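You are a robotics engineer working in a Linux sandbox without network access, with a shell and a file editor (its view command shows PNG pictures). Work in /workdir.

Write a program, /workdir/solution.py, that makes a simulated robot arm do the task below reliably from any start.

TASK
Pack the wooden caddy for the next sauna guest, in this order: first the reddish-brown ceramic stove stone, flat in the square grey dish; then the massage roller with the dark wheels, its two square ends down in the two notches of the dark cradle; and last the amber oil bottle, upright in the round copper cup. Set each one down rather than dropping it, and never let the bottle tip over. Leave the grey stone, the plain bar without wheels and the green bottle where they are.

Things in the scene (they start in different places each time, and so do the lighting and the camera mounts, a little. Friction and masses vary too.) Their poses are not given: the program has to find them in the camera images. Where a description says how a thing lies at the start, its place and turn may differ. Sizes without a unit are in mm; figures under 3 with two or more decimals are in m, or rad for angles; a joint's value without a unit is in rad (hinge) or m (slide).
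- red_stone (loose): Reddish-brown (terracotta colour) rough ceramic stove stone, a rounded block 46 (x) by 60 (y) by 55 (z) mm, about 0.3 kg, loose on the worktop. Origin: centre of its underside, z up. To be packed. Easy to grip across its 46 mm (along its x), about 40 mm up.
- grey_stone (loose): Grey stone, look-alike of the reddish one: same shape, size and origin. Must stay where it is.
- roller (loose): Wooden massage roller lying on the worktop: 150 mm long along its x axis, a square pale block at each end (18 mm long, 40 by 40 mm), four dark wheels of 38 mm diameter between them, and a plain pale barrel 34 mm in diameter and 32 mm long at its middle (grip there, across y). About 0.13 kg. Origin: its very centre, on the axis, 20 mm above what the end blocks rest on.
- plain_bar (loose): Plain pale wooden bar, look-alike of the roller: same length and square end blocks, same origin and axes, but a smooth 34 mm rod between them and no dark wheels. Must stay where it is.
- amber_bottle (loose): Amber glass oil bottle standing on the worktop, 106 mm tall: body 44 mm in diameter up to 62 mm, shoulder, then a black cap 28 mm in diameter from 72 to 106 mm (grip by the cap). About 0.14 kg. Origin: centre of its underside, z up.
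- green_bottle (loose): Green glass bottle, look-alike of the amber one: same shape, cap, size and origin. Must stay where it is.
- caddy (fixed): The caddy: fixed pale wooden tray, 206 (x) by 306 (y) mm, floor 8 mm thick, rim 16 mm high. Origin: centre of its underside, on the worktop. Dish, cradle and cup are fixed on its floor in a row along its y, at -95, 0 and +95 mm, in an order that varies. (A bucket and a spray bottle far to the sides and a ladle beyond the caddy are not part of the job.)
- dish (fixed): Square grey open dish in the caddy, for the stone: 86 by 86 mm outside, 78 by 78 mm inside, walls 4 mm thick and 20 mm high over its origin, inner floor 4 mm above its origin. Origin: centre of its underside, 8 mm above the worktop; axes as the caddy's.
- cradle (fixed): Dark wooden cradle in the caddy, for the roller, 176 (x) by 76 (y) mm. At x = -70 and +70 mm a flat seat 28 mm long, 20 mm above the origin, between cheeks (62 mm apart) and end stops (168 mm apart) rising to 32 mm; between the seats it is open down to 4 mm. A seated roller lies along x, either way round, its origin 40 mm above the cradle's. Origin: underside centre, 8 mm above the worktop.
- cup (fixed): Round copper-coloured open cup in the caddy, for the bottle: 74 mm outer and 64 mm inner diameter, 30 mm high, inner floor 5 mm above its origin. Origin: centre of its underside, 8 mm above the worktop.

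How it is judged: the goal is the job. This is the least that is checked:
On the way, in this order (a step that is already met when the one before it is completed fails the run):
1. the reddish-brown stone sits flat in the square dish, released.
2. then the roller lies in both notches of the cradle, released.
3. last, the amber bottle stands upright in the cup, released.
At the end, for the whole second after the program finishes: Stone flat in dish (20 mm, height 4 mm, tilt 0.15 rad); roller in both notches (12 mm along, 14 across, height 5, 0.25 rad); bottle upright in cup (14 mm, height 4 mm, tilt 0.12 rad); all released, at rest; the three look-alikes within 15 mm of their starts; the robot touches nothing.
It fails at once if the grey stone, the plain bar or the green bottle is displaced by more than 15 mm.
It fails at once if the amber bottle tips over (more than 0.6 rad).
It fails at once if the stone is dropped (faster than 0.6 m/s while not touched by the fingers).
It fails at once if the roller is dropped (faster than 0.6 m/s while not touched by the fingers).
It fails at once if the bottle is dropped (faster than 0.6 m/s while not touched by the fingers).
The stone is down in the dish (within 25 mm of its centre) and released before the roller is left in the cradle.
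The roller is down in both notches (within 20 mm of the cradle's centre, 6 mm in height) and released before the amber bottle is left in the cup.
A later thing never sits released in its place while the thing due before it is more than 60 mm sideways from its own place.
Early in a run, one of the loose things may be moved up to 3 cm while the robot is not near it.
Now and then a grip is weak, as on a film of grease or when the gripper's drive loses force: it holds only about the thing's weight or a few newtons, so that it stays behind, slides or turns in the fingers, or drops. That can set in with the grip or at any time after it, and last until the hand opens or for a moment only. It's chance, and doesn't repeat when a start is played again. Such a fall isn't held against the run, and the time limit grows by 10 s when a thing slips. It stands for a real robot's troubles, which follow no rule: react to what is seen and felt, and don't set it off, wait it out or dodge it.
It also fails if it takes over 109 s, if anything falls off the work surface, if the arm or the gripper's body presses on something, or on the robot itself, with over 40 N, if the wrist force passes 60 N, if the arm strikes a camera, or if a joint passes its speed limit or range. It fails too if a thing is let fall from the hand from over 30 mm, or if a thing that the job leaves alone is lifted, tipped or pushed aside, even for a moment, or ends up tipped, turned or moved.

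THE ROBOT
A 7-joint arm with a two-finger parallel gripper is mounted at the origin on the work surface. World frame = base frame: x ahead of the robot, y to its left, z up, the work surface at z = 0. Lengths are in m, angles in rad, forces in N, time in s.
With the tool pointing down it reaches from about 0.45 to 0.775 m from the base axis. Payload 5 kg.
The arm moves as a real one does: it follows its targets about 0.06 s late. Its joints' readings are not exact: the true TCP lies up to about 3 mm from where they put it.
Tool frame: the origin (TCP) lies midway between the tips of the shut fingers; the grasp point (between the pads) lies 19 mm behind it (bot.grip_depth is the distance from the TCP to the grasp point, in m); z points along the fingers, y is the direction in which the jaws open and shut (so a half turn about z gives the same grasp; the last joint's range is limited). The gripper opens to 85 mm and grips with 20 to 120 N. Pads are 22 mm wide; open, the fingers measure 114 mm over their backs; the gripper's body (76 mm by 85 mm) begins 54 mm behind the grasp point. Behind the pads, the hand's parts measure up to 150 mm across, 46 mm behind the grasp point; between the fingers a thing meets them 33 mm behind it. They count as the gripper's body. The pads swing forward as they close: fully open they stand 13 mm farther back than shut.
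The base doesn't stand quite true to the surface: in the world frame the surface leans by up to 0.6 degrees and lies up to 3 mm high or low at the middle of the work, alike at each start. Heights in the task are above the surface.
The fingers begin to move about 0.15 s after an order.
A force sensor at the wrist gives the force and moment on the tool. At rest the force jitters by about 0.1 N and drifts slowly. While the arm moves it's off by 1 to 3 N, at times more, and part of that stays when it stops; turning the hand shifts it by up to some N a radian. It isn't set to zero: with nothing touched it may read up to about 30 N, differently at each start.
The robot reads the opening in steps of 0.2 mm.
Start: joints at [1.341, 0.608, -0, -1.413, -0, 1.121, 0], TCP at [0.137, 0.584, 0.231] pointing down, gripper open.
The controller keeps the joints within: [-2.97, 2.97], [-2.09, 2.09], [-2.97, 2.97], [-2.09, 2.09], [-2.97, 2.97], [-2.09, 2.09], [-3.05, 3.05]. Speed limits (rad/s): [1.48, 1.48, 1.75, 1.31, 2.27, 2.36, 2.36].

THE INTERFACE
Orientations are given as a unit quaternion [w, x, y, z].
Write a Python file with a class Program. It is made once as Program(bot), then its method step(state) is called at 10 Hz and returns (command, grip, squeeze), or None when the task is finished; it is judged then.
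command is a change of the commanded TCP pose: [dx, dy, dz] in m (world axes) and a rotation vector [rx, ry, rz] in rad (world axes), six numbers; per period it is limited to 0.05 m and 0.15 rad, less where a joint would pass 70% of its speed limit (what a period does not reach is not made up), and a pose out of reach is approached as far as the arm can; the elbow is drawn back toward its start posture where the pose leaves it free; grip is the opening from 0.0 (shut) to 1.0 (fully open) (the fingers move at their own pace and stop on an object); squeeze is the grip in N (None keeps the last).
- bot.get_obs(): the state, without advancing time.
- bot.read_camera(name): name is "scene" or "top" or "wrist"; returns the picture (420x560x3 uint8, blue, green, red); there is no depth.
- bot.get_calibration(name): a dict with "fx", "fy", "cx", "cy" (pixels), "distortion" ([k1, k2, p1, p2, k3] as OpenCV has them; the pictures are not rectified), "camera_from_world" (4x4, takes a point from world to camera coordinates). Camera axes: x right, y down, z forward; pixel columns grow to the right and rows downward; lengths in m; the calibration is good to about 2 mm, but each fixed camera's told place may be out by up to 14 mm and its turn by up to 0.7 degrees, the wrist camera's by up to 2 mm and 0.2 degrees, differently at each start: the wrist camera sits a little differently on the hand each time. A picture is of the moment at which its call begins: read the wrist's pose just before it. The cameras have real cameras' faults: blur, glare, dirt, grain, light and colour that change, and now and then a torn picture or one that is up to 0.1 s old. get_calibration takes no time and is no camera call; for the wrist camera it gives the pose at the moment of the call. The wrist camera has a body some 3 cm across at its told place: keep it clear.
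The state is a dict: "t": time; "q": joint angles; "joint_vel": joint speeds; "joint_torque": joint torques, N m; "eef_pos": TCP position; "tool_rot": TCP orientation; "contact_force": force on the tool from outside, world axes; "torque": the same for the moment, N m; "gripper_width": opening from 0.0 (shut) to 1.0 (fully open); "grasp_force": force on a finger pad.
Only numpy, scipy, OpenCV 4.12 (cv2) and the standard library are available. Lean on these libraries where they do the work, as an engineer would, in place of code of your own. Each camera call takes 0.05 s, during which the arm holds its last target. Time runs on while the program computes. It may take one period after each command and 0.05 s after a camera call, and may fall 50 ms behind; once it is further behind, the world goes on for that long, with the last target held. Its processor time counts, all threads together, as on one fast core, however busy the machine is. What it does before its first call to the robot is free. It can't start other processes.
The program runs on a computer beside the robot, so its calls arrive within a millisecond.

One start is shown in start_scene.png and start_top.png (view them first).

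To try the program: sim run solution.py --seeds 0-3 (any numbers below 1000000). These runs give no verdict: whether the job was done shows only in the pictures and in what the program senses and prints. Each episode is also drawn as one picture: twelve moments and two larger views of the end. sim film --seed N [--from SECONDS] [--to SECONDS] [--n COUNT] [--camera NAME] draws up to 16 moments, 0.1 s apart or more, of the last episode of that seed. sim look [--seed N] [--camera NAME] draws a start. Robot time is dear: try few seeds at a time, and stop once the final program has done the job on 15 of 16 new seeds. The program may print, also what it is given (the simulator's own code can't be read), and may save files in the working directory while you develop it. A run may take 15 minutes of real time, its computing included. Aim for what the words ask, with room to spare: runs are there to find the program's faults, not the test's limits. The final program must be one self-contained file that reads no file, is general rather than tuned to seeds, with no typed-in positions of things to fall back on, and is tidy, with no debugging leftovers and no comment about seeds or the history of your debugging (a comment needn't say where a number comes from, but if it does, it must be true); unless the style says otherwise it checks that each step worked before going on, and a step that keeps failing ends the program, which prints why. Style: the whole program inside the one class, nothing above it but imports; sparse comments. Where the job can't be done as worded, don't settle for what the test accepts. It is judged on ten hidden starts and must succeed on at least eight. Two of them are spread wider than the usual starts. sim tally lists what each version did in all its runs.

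View /workdir/start_scene.png

View /workdir/start_top.png

```bash
cd /workdir; ls -la; sim --help; sim run --help; sim look --help; sim film --help; nproc; python3 -c "import cv2,scipy,numpy;print(cv2.__version__,scipy.__version__,numpy.__version__)"
```

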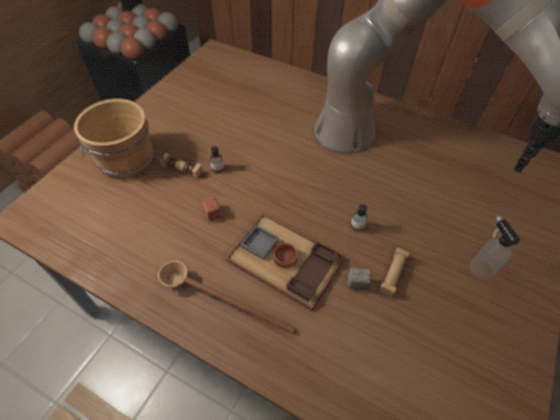

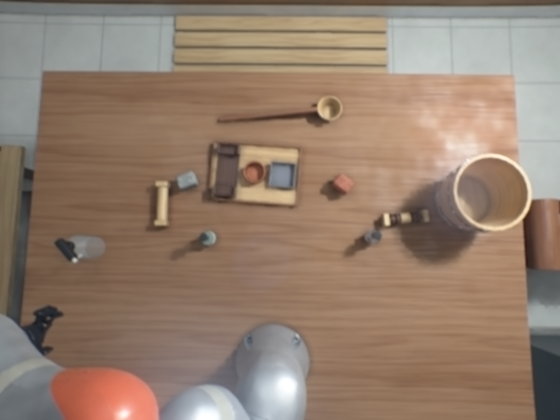

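```text
total 560
drwxr-xr-x  3 agent agent   4096 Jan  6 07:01 .
drwxr-xr-x 23 root  root    4096 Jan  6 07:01 ..
drwxr-xr-x  2 agent agent   4096 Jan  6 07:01 pics
-rw-r--r--  1 agent agent 332540 Jan  1  1970 start_scene.png
-rw-r--r--  1 agent agent 223061 Jan  1  1970 start_top.png
usage: sim [-h] {run,look,film,tally} ...

positional arguments:
  {run,look,film,tally}

options:
  -h, --help            show this help message and exit
usage: sim run [-h] [--seeds SEEDS] [--film] program

positional arguments:
  program

options:
  -h, --help     show this help message and exit
  --seeds SEEDS
  --film
usage: sim look [-h] [--seed SEED] [--camera CAMERA]

options:
  -h, --help       show this help message and exit
  --seed SEED
  --camera CAMERA
usage: sim film [-h] [--seed SEED] [--from START] [--to STOP] [--n N]
                [--camera CAMERA]

options:
  -h, --help       show this help message and exit
  --seed SEED
  --from START
  --to STOP
  --n N
  --camera CAMERA
4
4.12.0 1.16.1 2.3.5
```

```bash
cd /workdir; sim look --seed 1 --camera wrist; for s in 1 2 3 4 5 6; do sim look --seed $s --camera top; done; ls pics; sim tally
```

```text
picture: /workdir/pics/look_1.png
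picture: /workdir/pics/look_2.png
picture: /workdir/pics/look_3.png
picture: /workdir/pics/look_4.png
picture: /workdir/pics/look_5.png
picture: /workdir/pics/look_6.png
picture: /workdir/pics/look_7.png
look_1.png
look_2.png
look_3.png
look_4.png
look_5.png
look_6.png
look_7.png
no runs yet
```

```bash
cd /workdir; python3 -c "
import cv2,numpy as np
I=[cv2.imread(f'pics/look_{i}.png') for i in range(1,8)]
print([i.shape for i in I])
cv2.imwrite('m.png',np.vstack([np.hstack(I[1:4]),np.hstack(I[4:7])]))"
```

View /workdir/m.png

View /workdir/pics/look_1.png

```text
[(420, 560, 3), (420, 560, 3), (420, 560, 3), (420, 560, 3), (420, 560, 3), (420, 560, 3), (420, 560, 3)]
```

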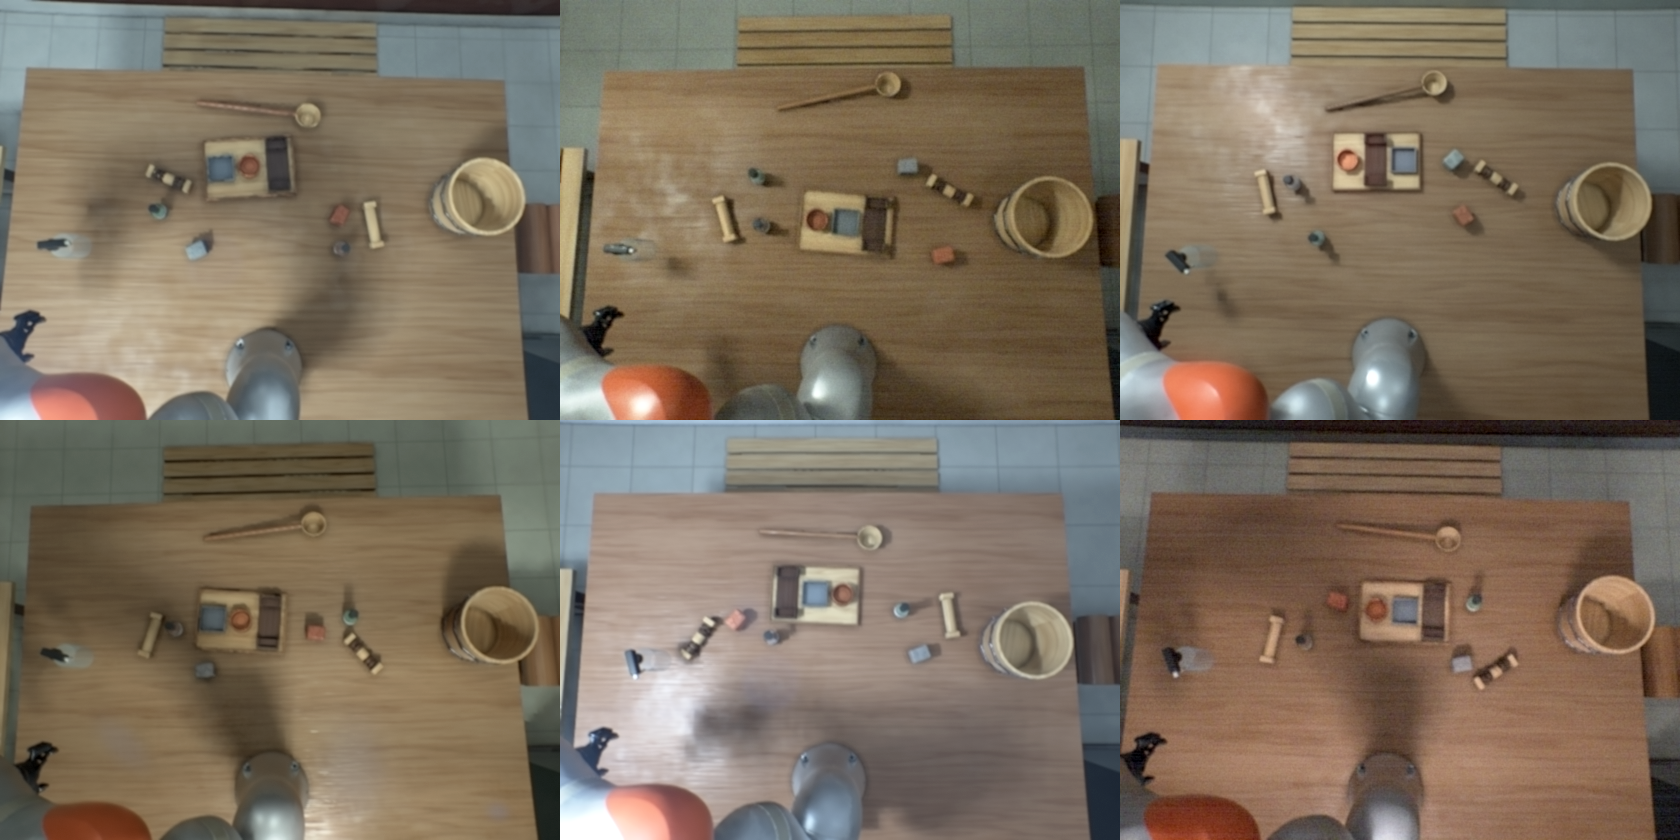

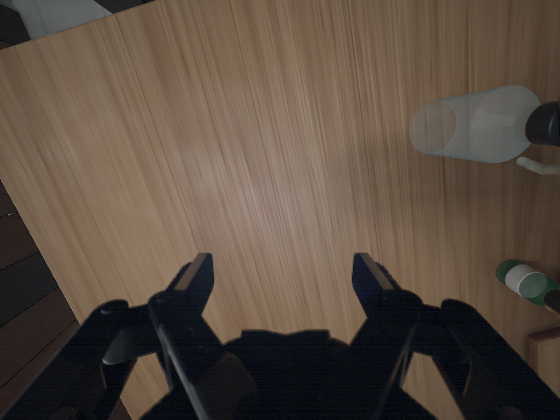

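```bash
cd /workdir; mkdir -p dev data; cat > dev/c0.py <<'E'
import numpy as np
class Program:
    def __init__(s,bot):
        s.bot=bot
        np.set_printoptions(precision=4,suppress=True)
        print(bot.get_obs(), bot.grip_depth, [a for a in dir(bot) if a[0]!='_'])
        for n in ('scene','top','wrist'):
            c=bot.get_calibration(n); print(n,c); print(np.linalg.inv(np.array(c['camera_from_world'])))
    def step(s,st): return None
E
sim run dev/c0.py --seeds 1
```

```text
seed 1: ran (1.3 s)
  peaks (forces smoothed over 0.04 s; joint_speed as a share of its limit): {'wrist_N': 0.04, 'joint_speed': 0.0}
  printed:
    {'t': 0.0, 'q': array([ 1.341 ,  0.6078,  0.    , -1.4132,  0.    ,  1.1206, -0.    ]), 'joint_vel': array([-0.0012, -0.0001,  0.0014,  0.0015,  0.0007,  0.002 ,  0.0006]), 'joint_torque': array([  0.2567, -58.1861,  -0.3176,  23.9705,  -0.5846,   0.0402,
             0.0558]), 'eef_pos': array([0.1367, 0.5842, 0.2313]), 'tool_rot': array([ 0.    ,  0.7835,  0.6214, -0.    ]), 'contact_force': array([ 1.2608, -8.5931, -3.8259]), 'torque': array([-0.0945,  0.0148, -0.087 ]), 'grasp_force': 0.0, 'gripper_width': 1.0000585480093676} 0.0187 ['PlanningError', 'get_calibration', 'get_obs', 'grip_depth', 'read_camera']
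    scene {'fx': 400.6741666666667, 'fy': 400.6741666666667, 'cx': 279.5, 'cy': 209.5, 'distortion': array([0., 0., 0., 0., 0.]), 'camera_from_world': array([[-0.4725,  0.8812, -0.0104,  0.2765],
           [ 0.7235,  0.3812, -0.5756, -0.3501],
           [-0.5033, -0.2795, -0.8177,  1.5649],
           [ 0.    ,  0.    ,  0.    ,  1.    ]])}
    [[-0.4725  0.7235 -0.5033  1.1715]
     [ 0.8812  0.3812 -0.2795  0.3272]
     [-0.0104 -0.5756 -0.8177  1.0809]
     [ 0.      0.      0.      1.    ]]
    top {'fx': 383.55333333333334, 'fy': 383.55333333333334, 'cx': 279.5, 'cy': 209.5, 'distortion': array([-0.05,  0.06,  0.  ,  0.  ,  0.  ]), 'camera_from_world': array([[ 0.0145, -0.9998,  0.0159, -0.0342],
           [-0.991 , -0.0164, -0.1327,  0.4975],
           [ 0.133 , -0.0139, -0.991 ,  1.2139],
           [ 0.    ,  0.    ,  0.    ,  1.    ]])}
    [[ 0.0145 -0.991   0.133   0.3321]
     [-0.9998 -0.0164 -0.0139 -0.0092]
     [ 0.0159 -0.1327 -0.991   1.2696]
     [ 0.      0.      0.      1.    ]]
    wrist {'fx': 235.89999999999998, 'fy': 252.31499999999997, 'cx': 279.22, 'cy': 208.38, 'distortion': array([0., 0., 0., 0., 0.]), 'camera_from_world': array([[ 0.9738, -0.2275, -0.0004,  0.0032],
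           [-0.218 , -0.9333,  0.2854,  0.5386],
           [-0.0653, -0.2778, -0.9584,  0.5505],
           [ 0.    ,  0.    ,  0.    ,  1.    ]])}
    [[ 0.9738 -0.218  -0.0653  0.1502]
     [-0.2275 -0.9333 -0.2778  0.6564]
     [-0.0004  0.2854 -0.9584  0.3739]
     [ 0.      0.      0.      1.    ]]
1 run
```

```bash
cd /workdir; cat > dev/c1.py <<'E'
import numpy as np, pickle, glob
from scipy.spatial.transform import Rotation as Rot
class Program:
    def __init__(s,bot):
        s.bot=bot; s.st=bot.get_obs(); s.p=s.st['eef_pos'].copy(); s.yaw=1.341; s.g=s.run(); s.shots=[]; s.log=[]
    def step(s,st):
        s.st=st; s.log.append((st,s.p.copy(),s.yaw))
        return next(s.g,None)
    def shot(s,n,tag):
        c=s.bot.get_calibration(n); o=s.bot.get_obs(); s.shots.append(dict(cam=n,tag=tag,cal=c,obs=o,img=s.bot.read_camera(n)))
    def arc(s,r,a,z,T):
        r0=np.hypot(*s.p[:2]);a0=np.arctan2(s.p[1],s.p[0]);z0=s.p[2];n=int(T*10)
        for i in range(1,n+1):
            u=i/n;u=u*u*(3-2*u)
            rr,aa,zz=r0+(r-r0)*u,a0+(a-a0)*u,z0+(z-z0)*u
            p=np.array([rr*np.cos(aa),rr*np.sin(aa),zz]);d=p-s.p;dy=aa-s.yaw;s.p=p;s.yaw=aa
            yield np.r_[d,0,0,dy],1.0,None
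        for i in range(3): yield np.zeros(6),1.0,None
    def run(s):
        s.shot('top','top');s.shot('scene','scene')
        yield from s.arc(.53,1.25,.33,.7)
        for a in (.55,0,-.55):
            yield from s.arc(.51,a,.33,1.3)
            s.shot('wrist','survey');s.shot('wrist','survey2')
        pickle.dump((s.shots,s.log),open('data/s%02d.pkl'%len(glob.glob('data/s*.pkl')),'wb'))
E
sim run dev/c1.py --seeds 1-6; ls data; python3 -c "
import pickle,cv2,numpy as np,glob
F=sorted(glob.glob('data/s*.pkl'))
R=[np.hstack([s['img'] for s in pickle.load(open(f,'rb'))[0] if s['tag']=='survey']) for f in F]
cv2.imwrite('m.png',np.vstack(R[:3]));cv2.imwrite('m2.png',np.vstack(R[3:]))
np.set_printoptions(precision=4,suppress=True,linewidth=200)
for st,p,y in pickle.load(open(F[0],'rb'))[1][:45]: print(round(st['t'],2),st['eef_pos']-p,st['q'],st['contact_force'])
"
```

```text
seed 1: ran (7.5 s)
  peaks (forces smoothed over 0.04 s; joint_speed as a share of its limit): {'wrist_N': 3.06, 'joint_speed': 0.39}
seed 2: ran (7.5 s)
  peaks (forces smoothed over 0.04 s; joint_speed as a share of its limit): {'wrist_N': 3.06, 'joint_speed': 0.39}
seed 3: ran (7.5 s)
  peaks (forces smoothed over 0.04 s; joint_speed as a share of its limit): {'wrist_N': 3.06, 'joint_speed': 0.39}
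seed 4: ran (7.5 s)
  peaks (forces smoothed over 0.04 s; joint_speed as a share of its limit): {'wrist_N': 3.06, 'joint_speed': 0.39}
seed 5: ran (7.5 s)
  peaks (forces smoothed over 0.04 s; joint_speed as a share of its limit): {'wrist_N': 3.07, 'joint_speed': 0.39}
seed 6: ran (7.5 s)
  peaks (forces smoothed over 0.04 s; joint_speed as a share of its limit): {'wrist_N': 3.05, 'joint_speed': 0.39}
seed 1 drawn, picture: /workdir/pics/film_7_1.png
seed 2 drawn, picture: /workdir/pics/film_7_2.png
seed 3 drawn, picture: /workdir/pics/film_7_3.png
seed 4 drawn, picture: /workdir/pics/film_7_4.png
seed 5 drawn, picture: /workdir/pics/film_7_5.png
seed 6 drawn, picture: /workdir/pics/film_7_6.png
6 run
s00.pkl
s01.pkl
s02.pkl
s03.pkl
s04.pkl
s05.pkl
0.0 [0. 0. 0.] [ 1.341   0.6078  0.     -1.4132 -0.      1.1206  0.    ] [ -0.3546  -3.1513 -12.7591]
0.2 [-0.001   0.002  -0.0027] [ 1.3389  0.6005 -0.0008 -1.4178  0.0006  1.1238 -0.0004] [ -0.9104  -2.8678 -13.437 ]
0.3 [-0.0025  0.0053 -0.0068] [ 1.3318  0.5747 -0.0038 -1.4324  0.0024  1.1352 -0.0017] [ -0.9367  -2.812  -13.7736]
0.4 [-0.003   0.0073 -0.009 ] [ 1.3198  0.5317 -0.0092 -1.4547  0.0051  1.1558 -0.0037] [ -1.016   -2.7686 -13.9371]
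0.5 [-0.0029  0.008  -0.0096] [ 1.3059  0.4809 -0.0158 -1.4781  0.0078  1.1828 -0.0058] [ -0.1891  -3.5278 -12.9575]
0.6 [-0.0023  0.0074 -0.0087] [ 1.2925  0.4315 -0.0226 -1.4978  0.01    1.2122 -0.0076] [ -0.8095  -2.8523 -12.9428]
0.7 [-0.0015  0.0054 -0.0062] [ 1.2817  0.3918 -0.0281 -1.5114  0.0113  1.2382 -0.0088] [  0.8256  -2.8349 -12.2091]
0.8 [-0.0004  0.0021 -0.0021] [ 1.2752  0.3692 -0.0309 -1.5181  0.0116  1.2537 -0.0092] [ -0.4642  -3.6416 -11.7164]
0.9 [0.0001 0.     0.0003] [ 1.273   0.3634 -0.0306 -1.5198  0.0114  1.258  -0.009 ] [ -0.624   -3.4227 -12.3992]
1.0 [ 0.     -0.      0.0001] [ 1.2722  0.3637 -0.0296 -1.5199  0.0111  1.258  -0.0088] [ -0.7273  -3.1623 -12.6414]
1.1 [ 0. -0. -0.] [ 1.2715  0.3638 -0.0285 -1.5199  0.0107  1.258  -0.0085] [ -0.4548  -3.3823 -12.6597]
1.2 [-0.0028  0.0012 -0.    ] [ 1.2665  0.3635 -0.03   -1.5205  0.0114  1.2578 -0.009 ] [ -1.4423  -3.0248 -12.7778]
1.3 [-0.0076  0.0033 -0.    ] [ 1.2501  0.3621 -0.0385 -1.5226  0.0145  1.2572 -0.0115] [ -0.9805  -4.1015 -13.1396]
1.4 [-0.0112  0.0055 -0.    ] [ 1.2204  0.3596 -0.0549 -1.5264  0.0204  1.2562 -0.0163] [  0.0765  -3.9889 -14.3055]
1.5 [-0.0135  0.0077 -0.    ] [ 1.18    0.3563 -0.0772 -1.5315  0.0284  1.255  -0.0227] [  0.1627  -3.5255 -13.8255]
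1.6 [-0.0147  0.0099 -0.    ] [ 1.1316  0.3525 -0.1035 -1.5376  0.0376  1.2535 -0.0301] [ -0.1216  -1.3195 -13.3125]
1.7 [-0.0148  0.0117 -0.    ] [ 1.0776  0.3484 -0.1322 -1.5444  0.0474  1.2519 -0.0381] [  0.0449  -3.3005 -13.8222]
1.8 [-0.0141  0.0131 -0.    ] [ 1.0207  0.3443 -0.1615 -1.5514  0.0572  1.2504 -0.0462] [ -0.3936  -2.5696 -13.1947]
1.9 [-0.0126  0.0137 -0.    ] [ 0.9633  0.3405 -0.1899 -1.5585  0.0664  1.249  -0.0539] [ -0.7415  -3.3793 -10.7423]
2.0 [-0.0106  0.0135 -0.    ] [ 0.9081  0.3369 -0.2156 -1.5651  0.0746  1.2477 -0.0608] [ -1.6476  -1.7135 -13.2757]
2.1 [-0.0083  0.0122  0.    ] [ 0.8575  0.3337 -0.2372 -1.571   0.0812  1.2465 -0.0664] [  0.5445  -3.0263 -13.4963]
2.2 [-0.006   0.0098  0.    ] [ 0.8141  0.331  -0.2531 -1.576   0.0859  1.2456 -0.0705] [ -0.4817  -2.4194 -13.6999]
2.3 [-0.0036  0.0064  0.    ] [ 0.7805  0.3288 -0.2619 -1.5795  0.0882  1.2448 -0.0726] [  0.5548  -3.7405 -12.6349]
2.4 [-0.0011  0.0021  0.    ] [ 0.7593  0.3274 -0.262  -1.5814  0.0879  1.2443 -0.0724] [ -0.5078  -3.7697 -12.4847]
2.5 [ 0.0001 -0.0002  0.    ] [ 0.7488  0.3267 -0.2552 -1.5818  0.0855  1.2441 -0.0704] [ -0.5033  -3.6489 -13.4463]
2.6 [ 0. -0. -0.] [ 0.7422  0.3261 -0.2461 -1.5818  0.0825  1.2438 -0.0679] [ -0.5401  -3.4018 -13.3263]
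2.7 [ 0.  0. -0.] [ 0.7356  0.3256 -0.2375 -1.5818  0.0796  1.2436 -0.0655] [ -0.6568  -3.4843 -13.0896]
2.9 [-0.0012  0.002  -0.    ] [ 0.726   0.3253 -0.2313 -1.5818  0.0775  1.2436 -0.0638] [ -1.1555  -2.4697 -13.4511]
3.0 [-0.0031  0.0055 -0.    ] [ 0.7077  0.3252 -0.231  -1.5818  0.0775  1.2436 -0.0638] [ -0.538   -3.2497 -12.255 ]
3.1 [-0.0044  0.0083 -0.    ] [ 0.6794  0.3256 -0.2372 -1.5818  0.0796  1.2437 -0.0655] [ -0.246   -2.4385 -13.3325]
3.2 [-0.005   0.0107  0.    ] [ 0.643   0.3263 -0.2483 -1.5818  0.0834  1.2439 -0.0686] [ -1.0999  -3.3952 -12.4107]
3.3 [-0.005   0.0126 -0.    ] [ 0.6003  0.3273 -0.2629 -1.5818  0.0884  1.2442 -0.0727] [ -0.0987  -4.2413 -12.3164]
3.4 [-0.0045  0.0138  0.    ] [ 0.5532  0.3284 -0.2795 -1.5818  0.0941  1.2446 -0.0775] [ -0.2165  -2.9241 -12.4042]
3.5 [-0.0037  0.0144 -0.    ] [ 0.5037  0.3297 -0.2966 -1.5818  0.1001  1.2451 -0.0823] [ -0.302   -2.9358 -12.4274]
3.6 [-0.0028  0.0142  0.    ] [ 0.4538  0.331  -0.3131 -1.5818  0.1058  1.2455 -0.0871] [ -0.5552  -3.3708 -12.3362]
3.7 [-0.0018  0.0132 -0.    ] [ 0.4054  0.3321 -0.3276 -1.5818  0.1109  1.246  -0.0913] [ -0.0886  -4.336  -12.3122]
3.8 [-0.001   0.0115  0.    ] [ 0.3608  0.3331 -0.339  -1.5818  0.1149  1.2463 -0.0946] [ -0.132   -2.4787 -11.3989]
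3.9 [-0.0004  0.009   0.    ] [ 0.3219  0.3337 -0.346  -1.5818  0.1174  1.2466 -0.0966] [ -0.7582  -3.018  -12.0538]
4.0 [-0.0001  0.0058  0.    ] [ 0.2911  0.3339 -0.3477 -1.5818  0.1179  1.2466 -0.097 ] [  0.2294  -2.8232 -12.8579]
4.1 [0.     0.0019 0.    ] [ 0.2705  0.3334 -0.3428 -1.5819  0.1162  1.2464 -0.0956] [ -0.2829  -4.211  -12.7733]
4.2 [ 0.     -0.0002  0.    ] [ 0.2586  0.3325 -0.3326 -1.5818  0.1126  1.2461 -0.0927] [ -0.9458  -3.855  -12.6052]
4.3 [ 0. -0. -0.] [ 0.2499  0.3316 -0.321  -1.5818  0.1086  1.2458 -0.0893] [ -0.5726  -3.6817 -12.6055]
4.4 [0. 0. 0.] [ 0.2415  0.3307 -0.3098 -1.5818  0.1047  1.2455 -0.0861] [ -0.5901  -3.4431 -12.68  ]
4.6 [ 0.      0.0023 -0.    ] [ 0.2299  0.33   -0.3011 -1.5818  0.1017  1.2453 -0.0836] [ -0.2969  -3.1032 -12.483 ]
4.7 [ 0.0002  0.0062 -0.    ] [ 0.2098  0.3298 -0.2984 -1.5818  0.1007  1.2452 -0.0829] [ -0.2856  -3.6002 -12.0101]
```

View /workdir/m.png

View /workdir/m2.png

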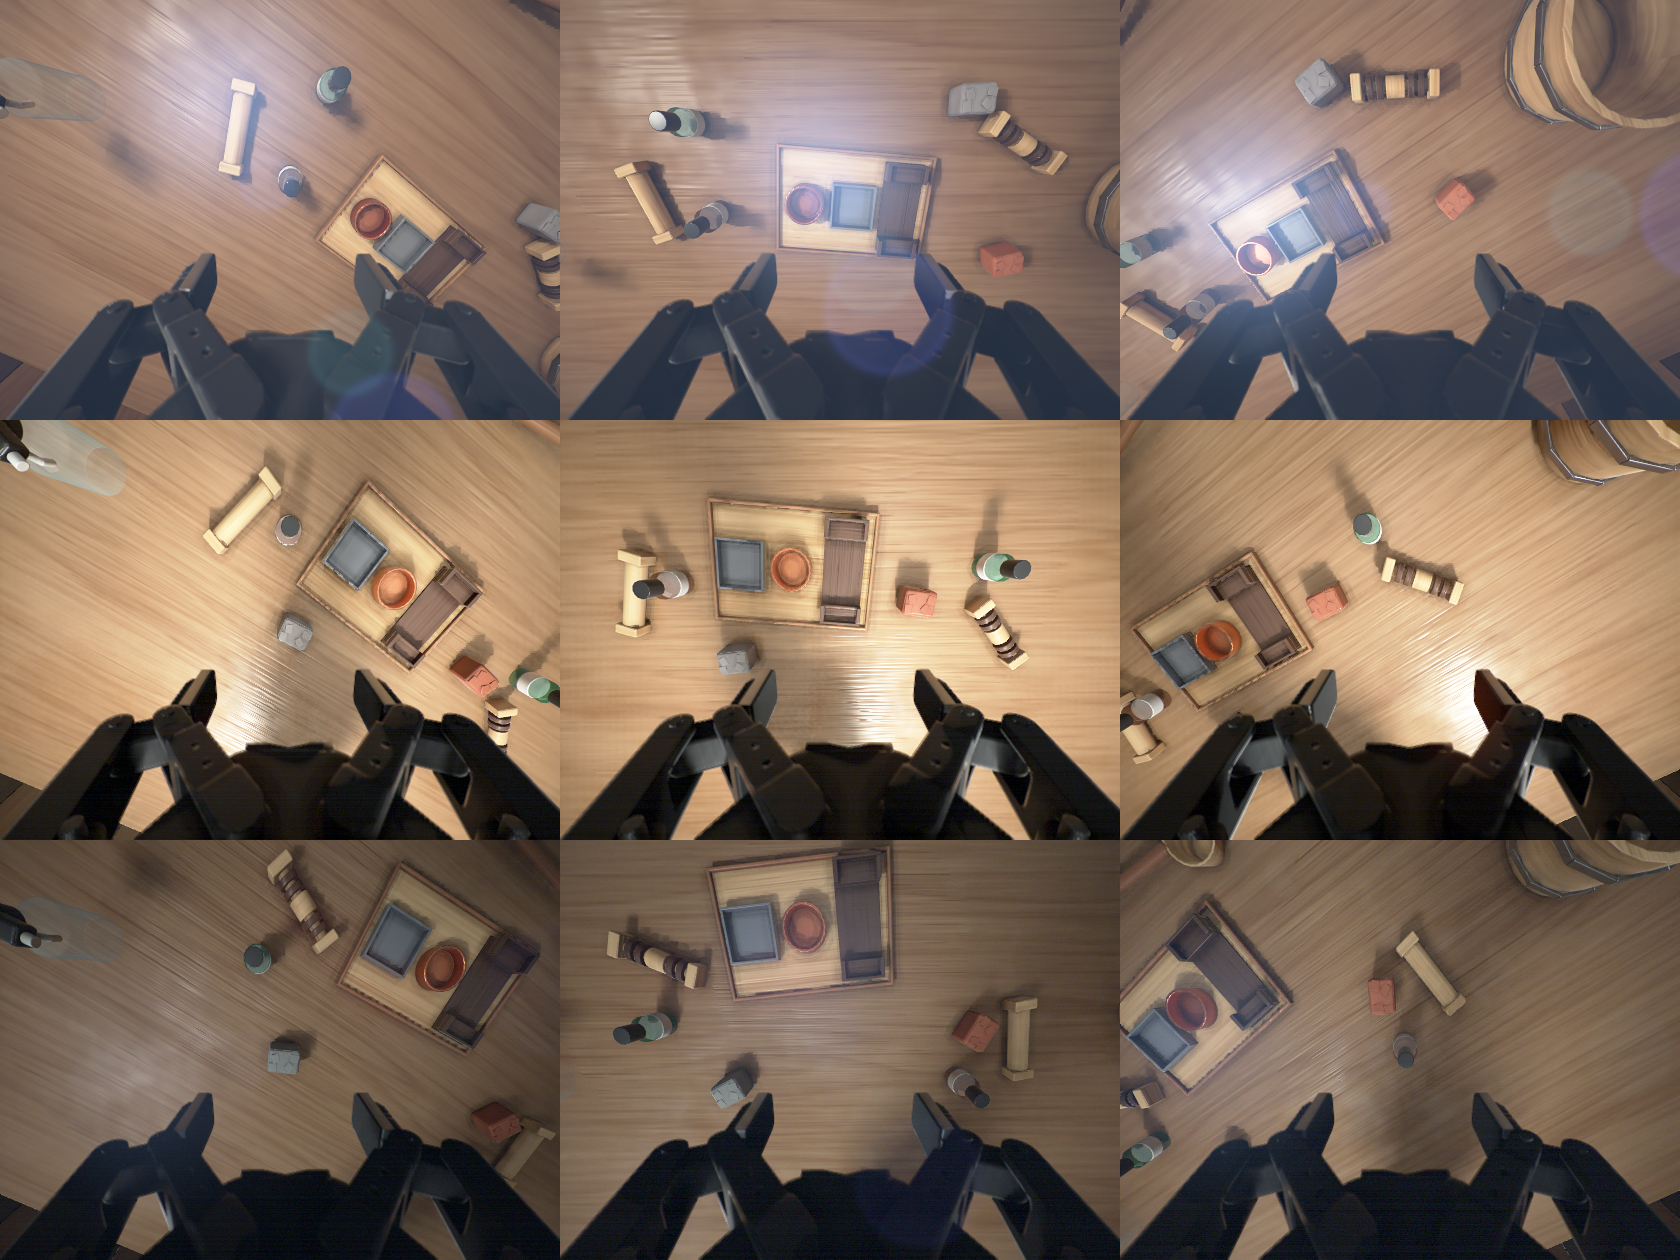

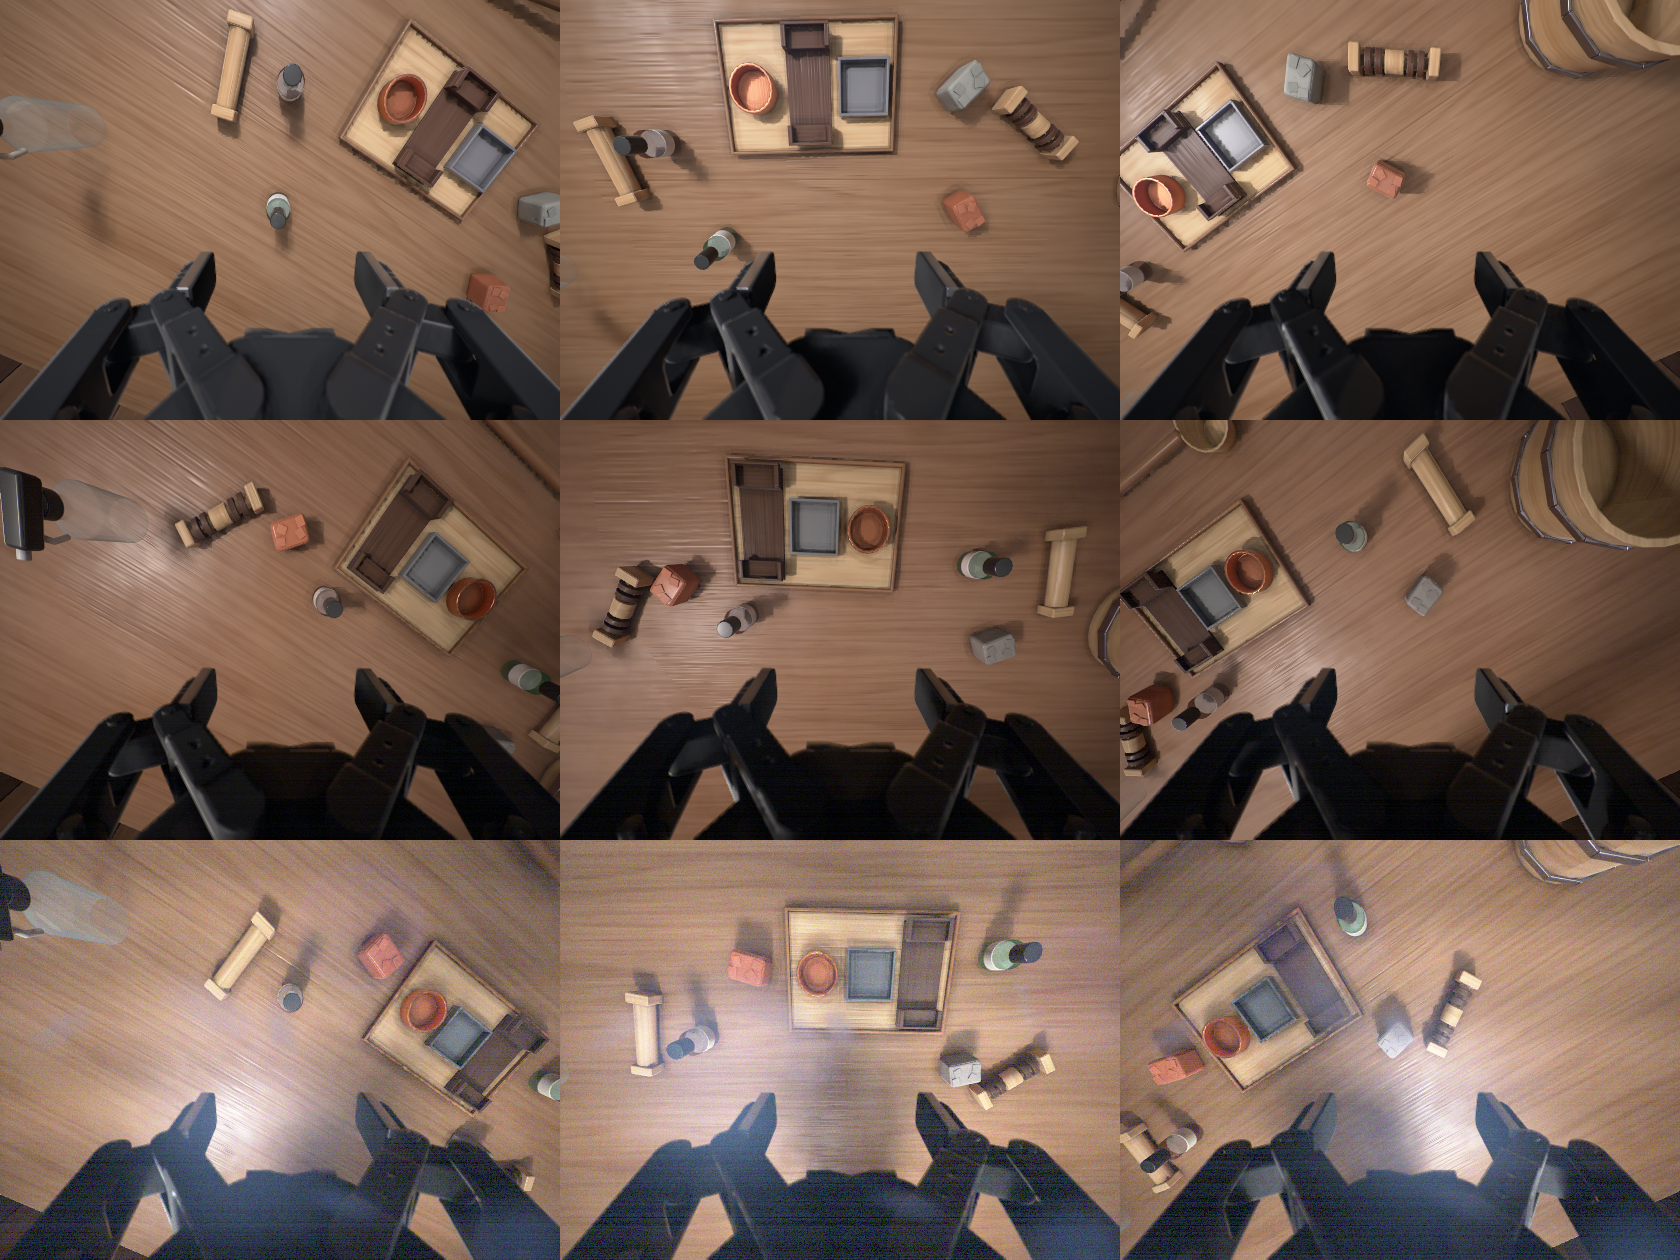

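```bash
cd /workdir; python3 -c "
import cv2,numpy as np
a=cv2.imread('m.png');b=cv2.imread('m2.png')
P=[(a,290,180),(a,335,85),(a,708,218),(a,680,122),(a,288,530),(a,665,585),(a,1000,568),(a,1405,1050),(a,965,1085),(a,645,1028),(b,290,82),(b,648,143),(b,278,210),(b,716,247),(b,738,620),(b,985,565),(b,290,997),(b,692,1042),(b,1010,953),(a,1455,198),(a,1326,602),(a,1382,997),(b,1386,178),(b,290,532),(b,380,955),(a,285,1056),(a,1320,82),(b,1303,78)]
T=[cv2.resize(i[y-40:y+40,x-40:x+40],None,fx=3,fy=3,interpolation=cv2.INTER_CUBIC) for i,x,y in P]
cv2.imwrite('z.png',np.vstack([np.hstack(T[i:i+7]) for i in range(0,28,7)]))
cv2.imwrite('z2.png',cv2.resize(b[0:210,680:1120],None,fx=3.6,fy=3.6,interpolation=cv2.INTER_CUBIC))
"
```

View /workdir/z.png

View /workdir/z2.png

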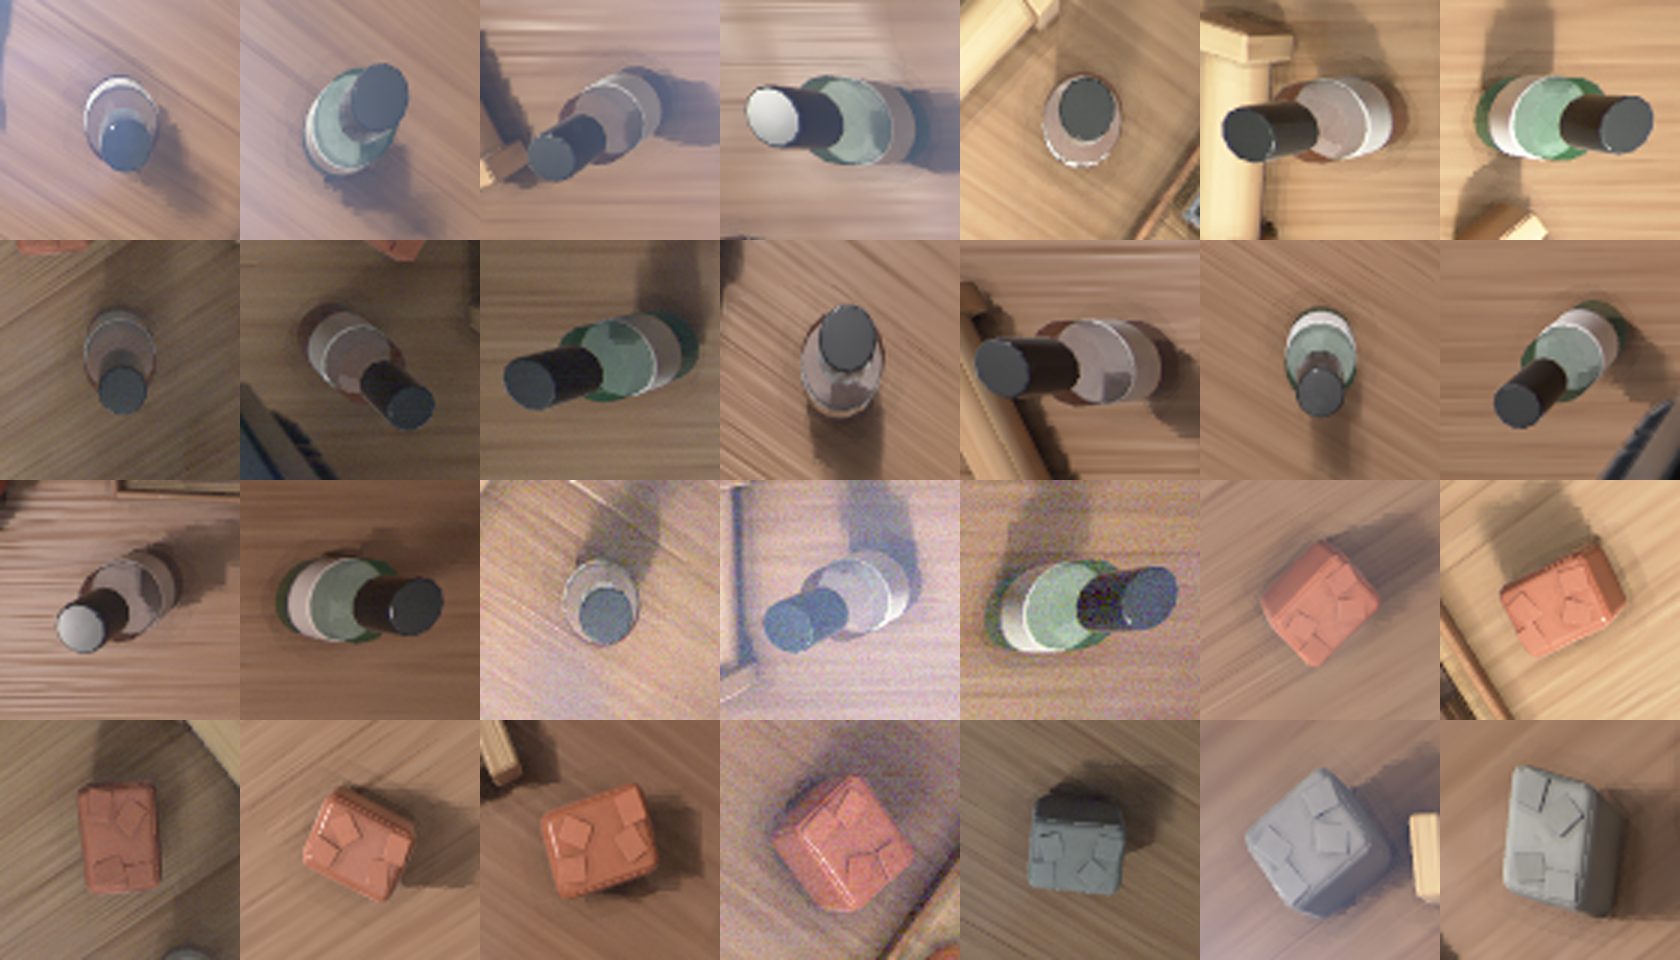

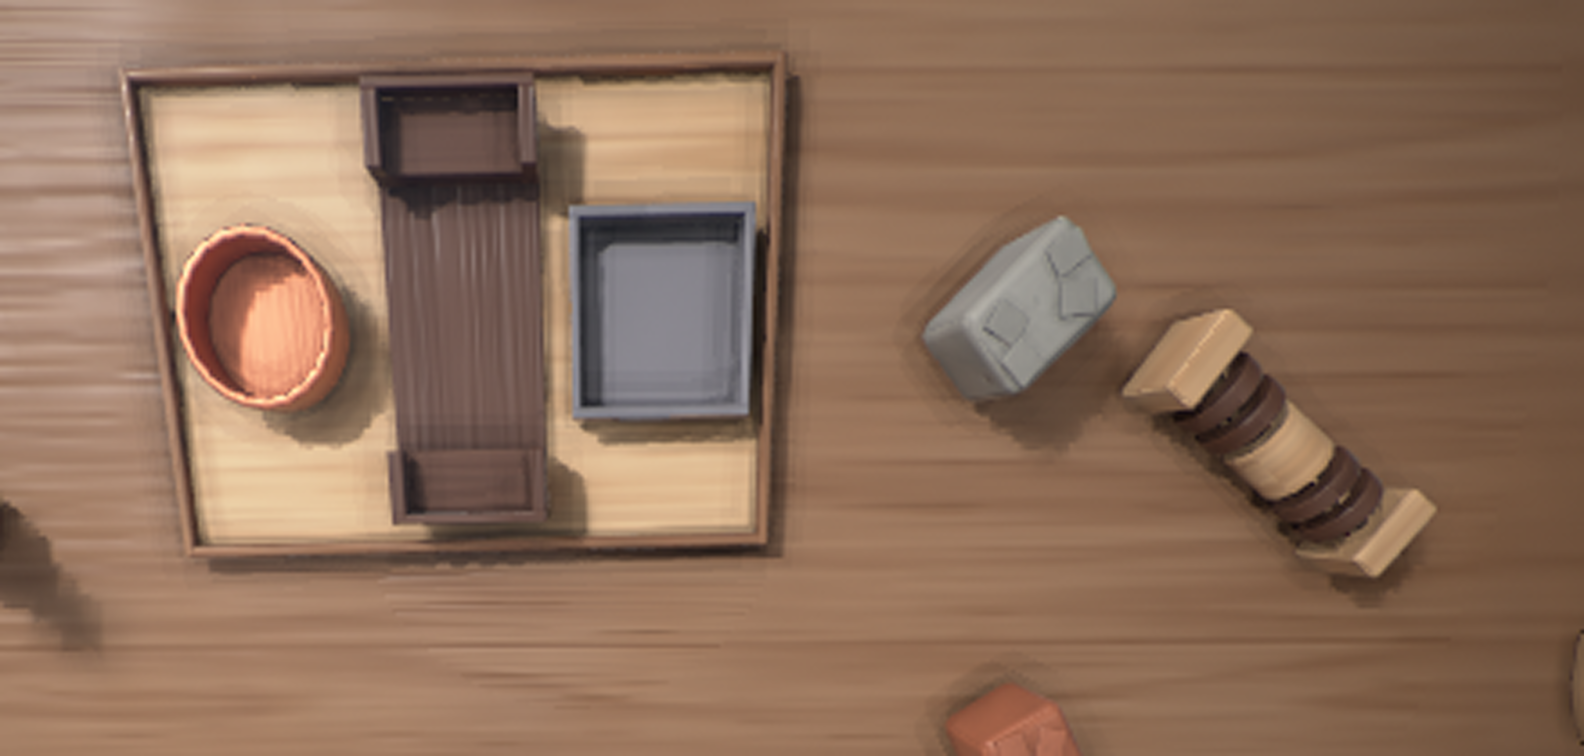

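```bash
cd /workdir; for s in $(seq 10 39); do sim look --seed $s --camera top | awk '{print $2}'; done > l.txt; python3 -c "
import cv2,numpy as np
I=[cv2.resize(cv2.imread(f.strip())[90:300,90:480],None,fx=1,fy=1) for f in open('l.txt')]
cv2.imwrite('m.png',np.vstack([np.hstack(I[i:i+5]) for i in range(0,30,5)]))"
```

View /workdir/m.png

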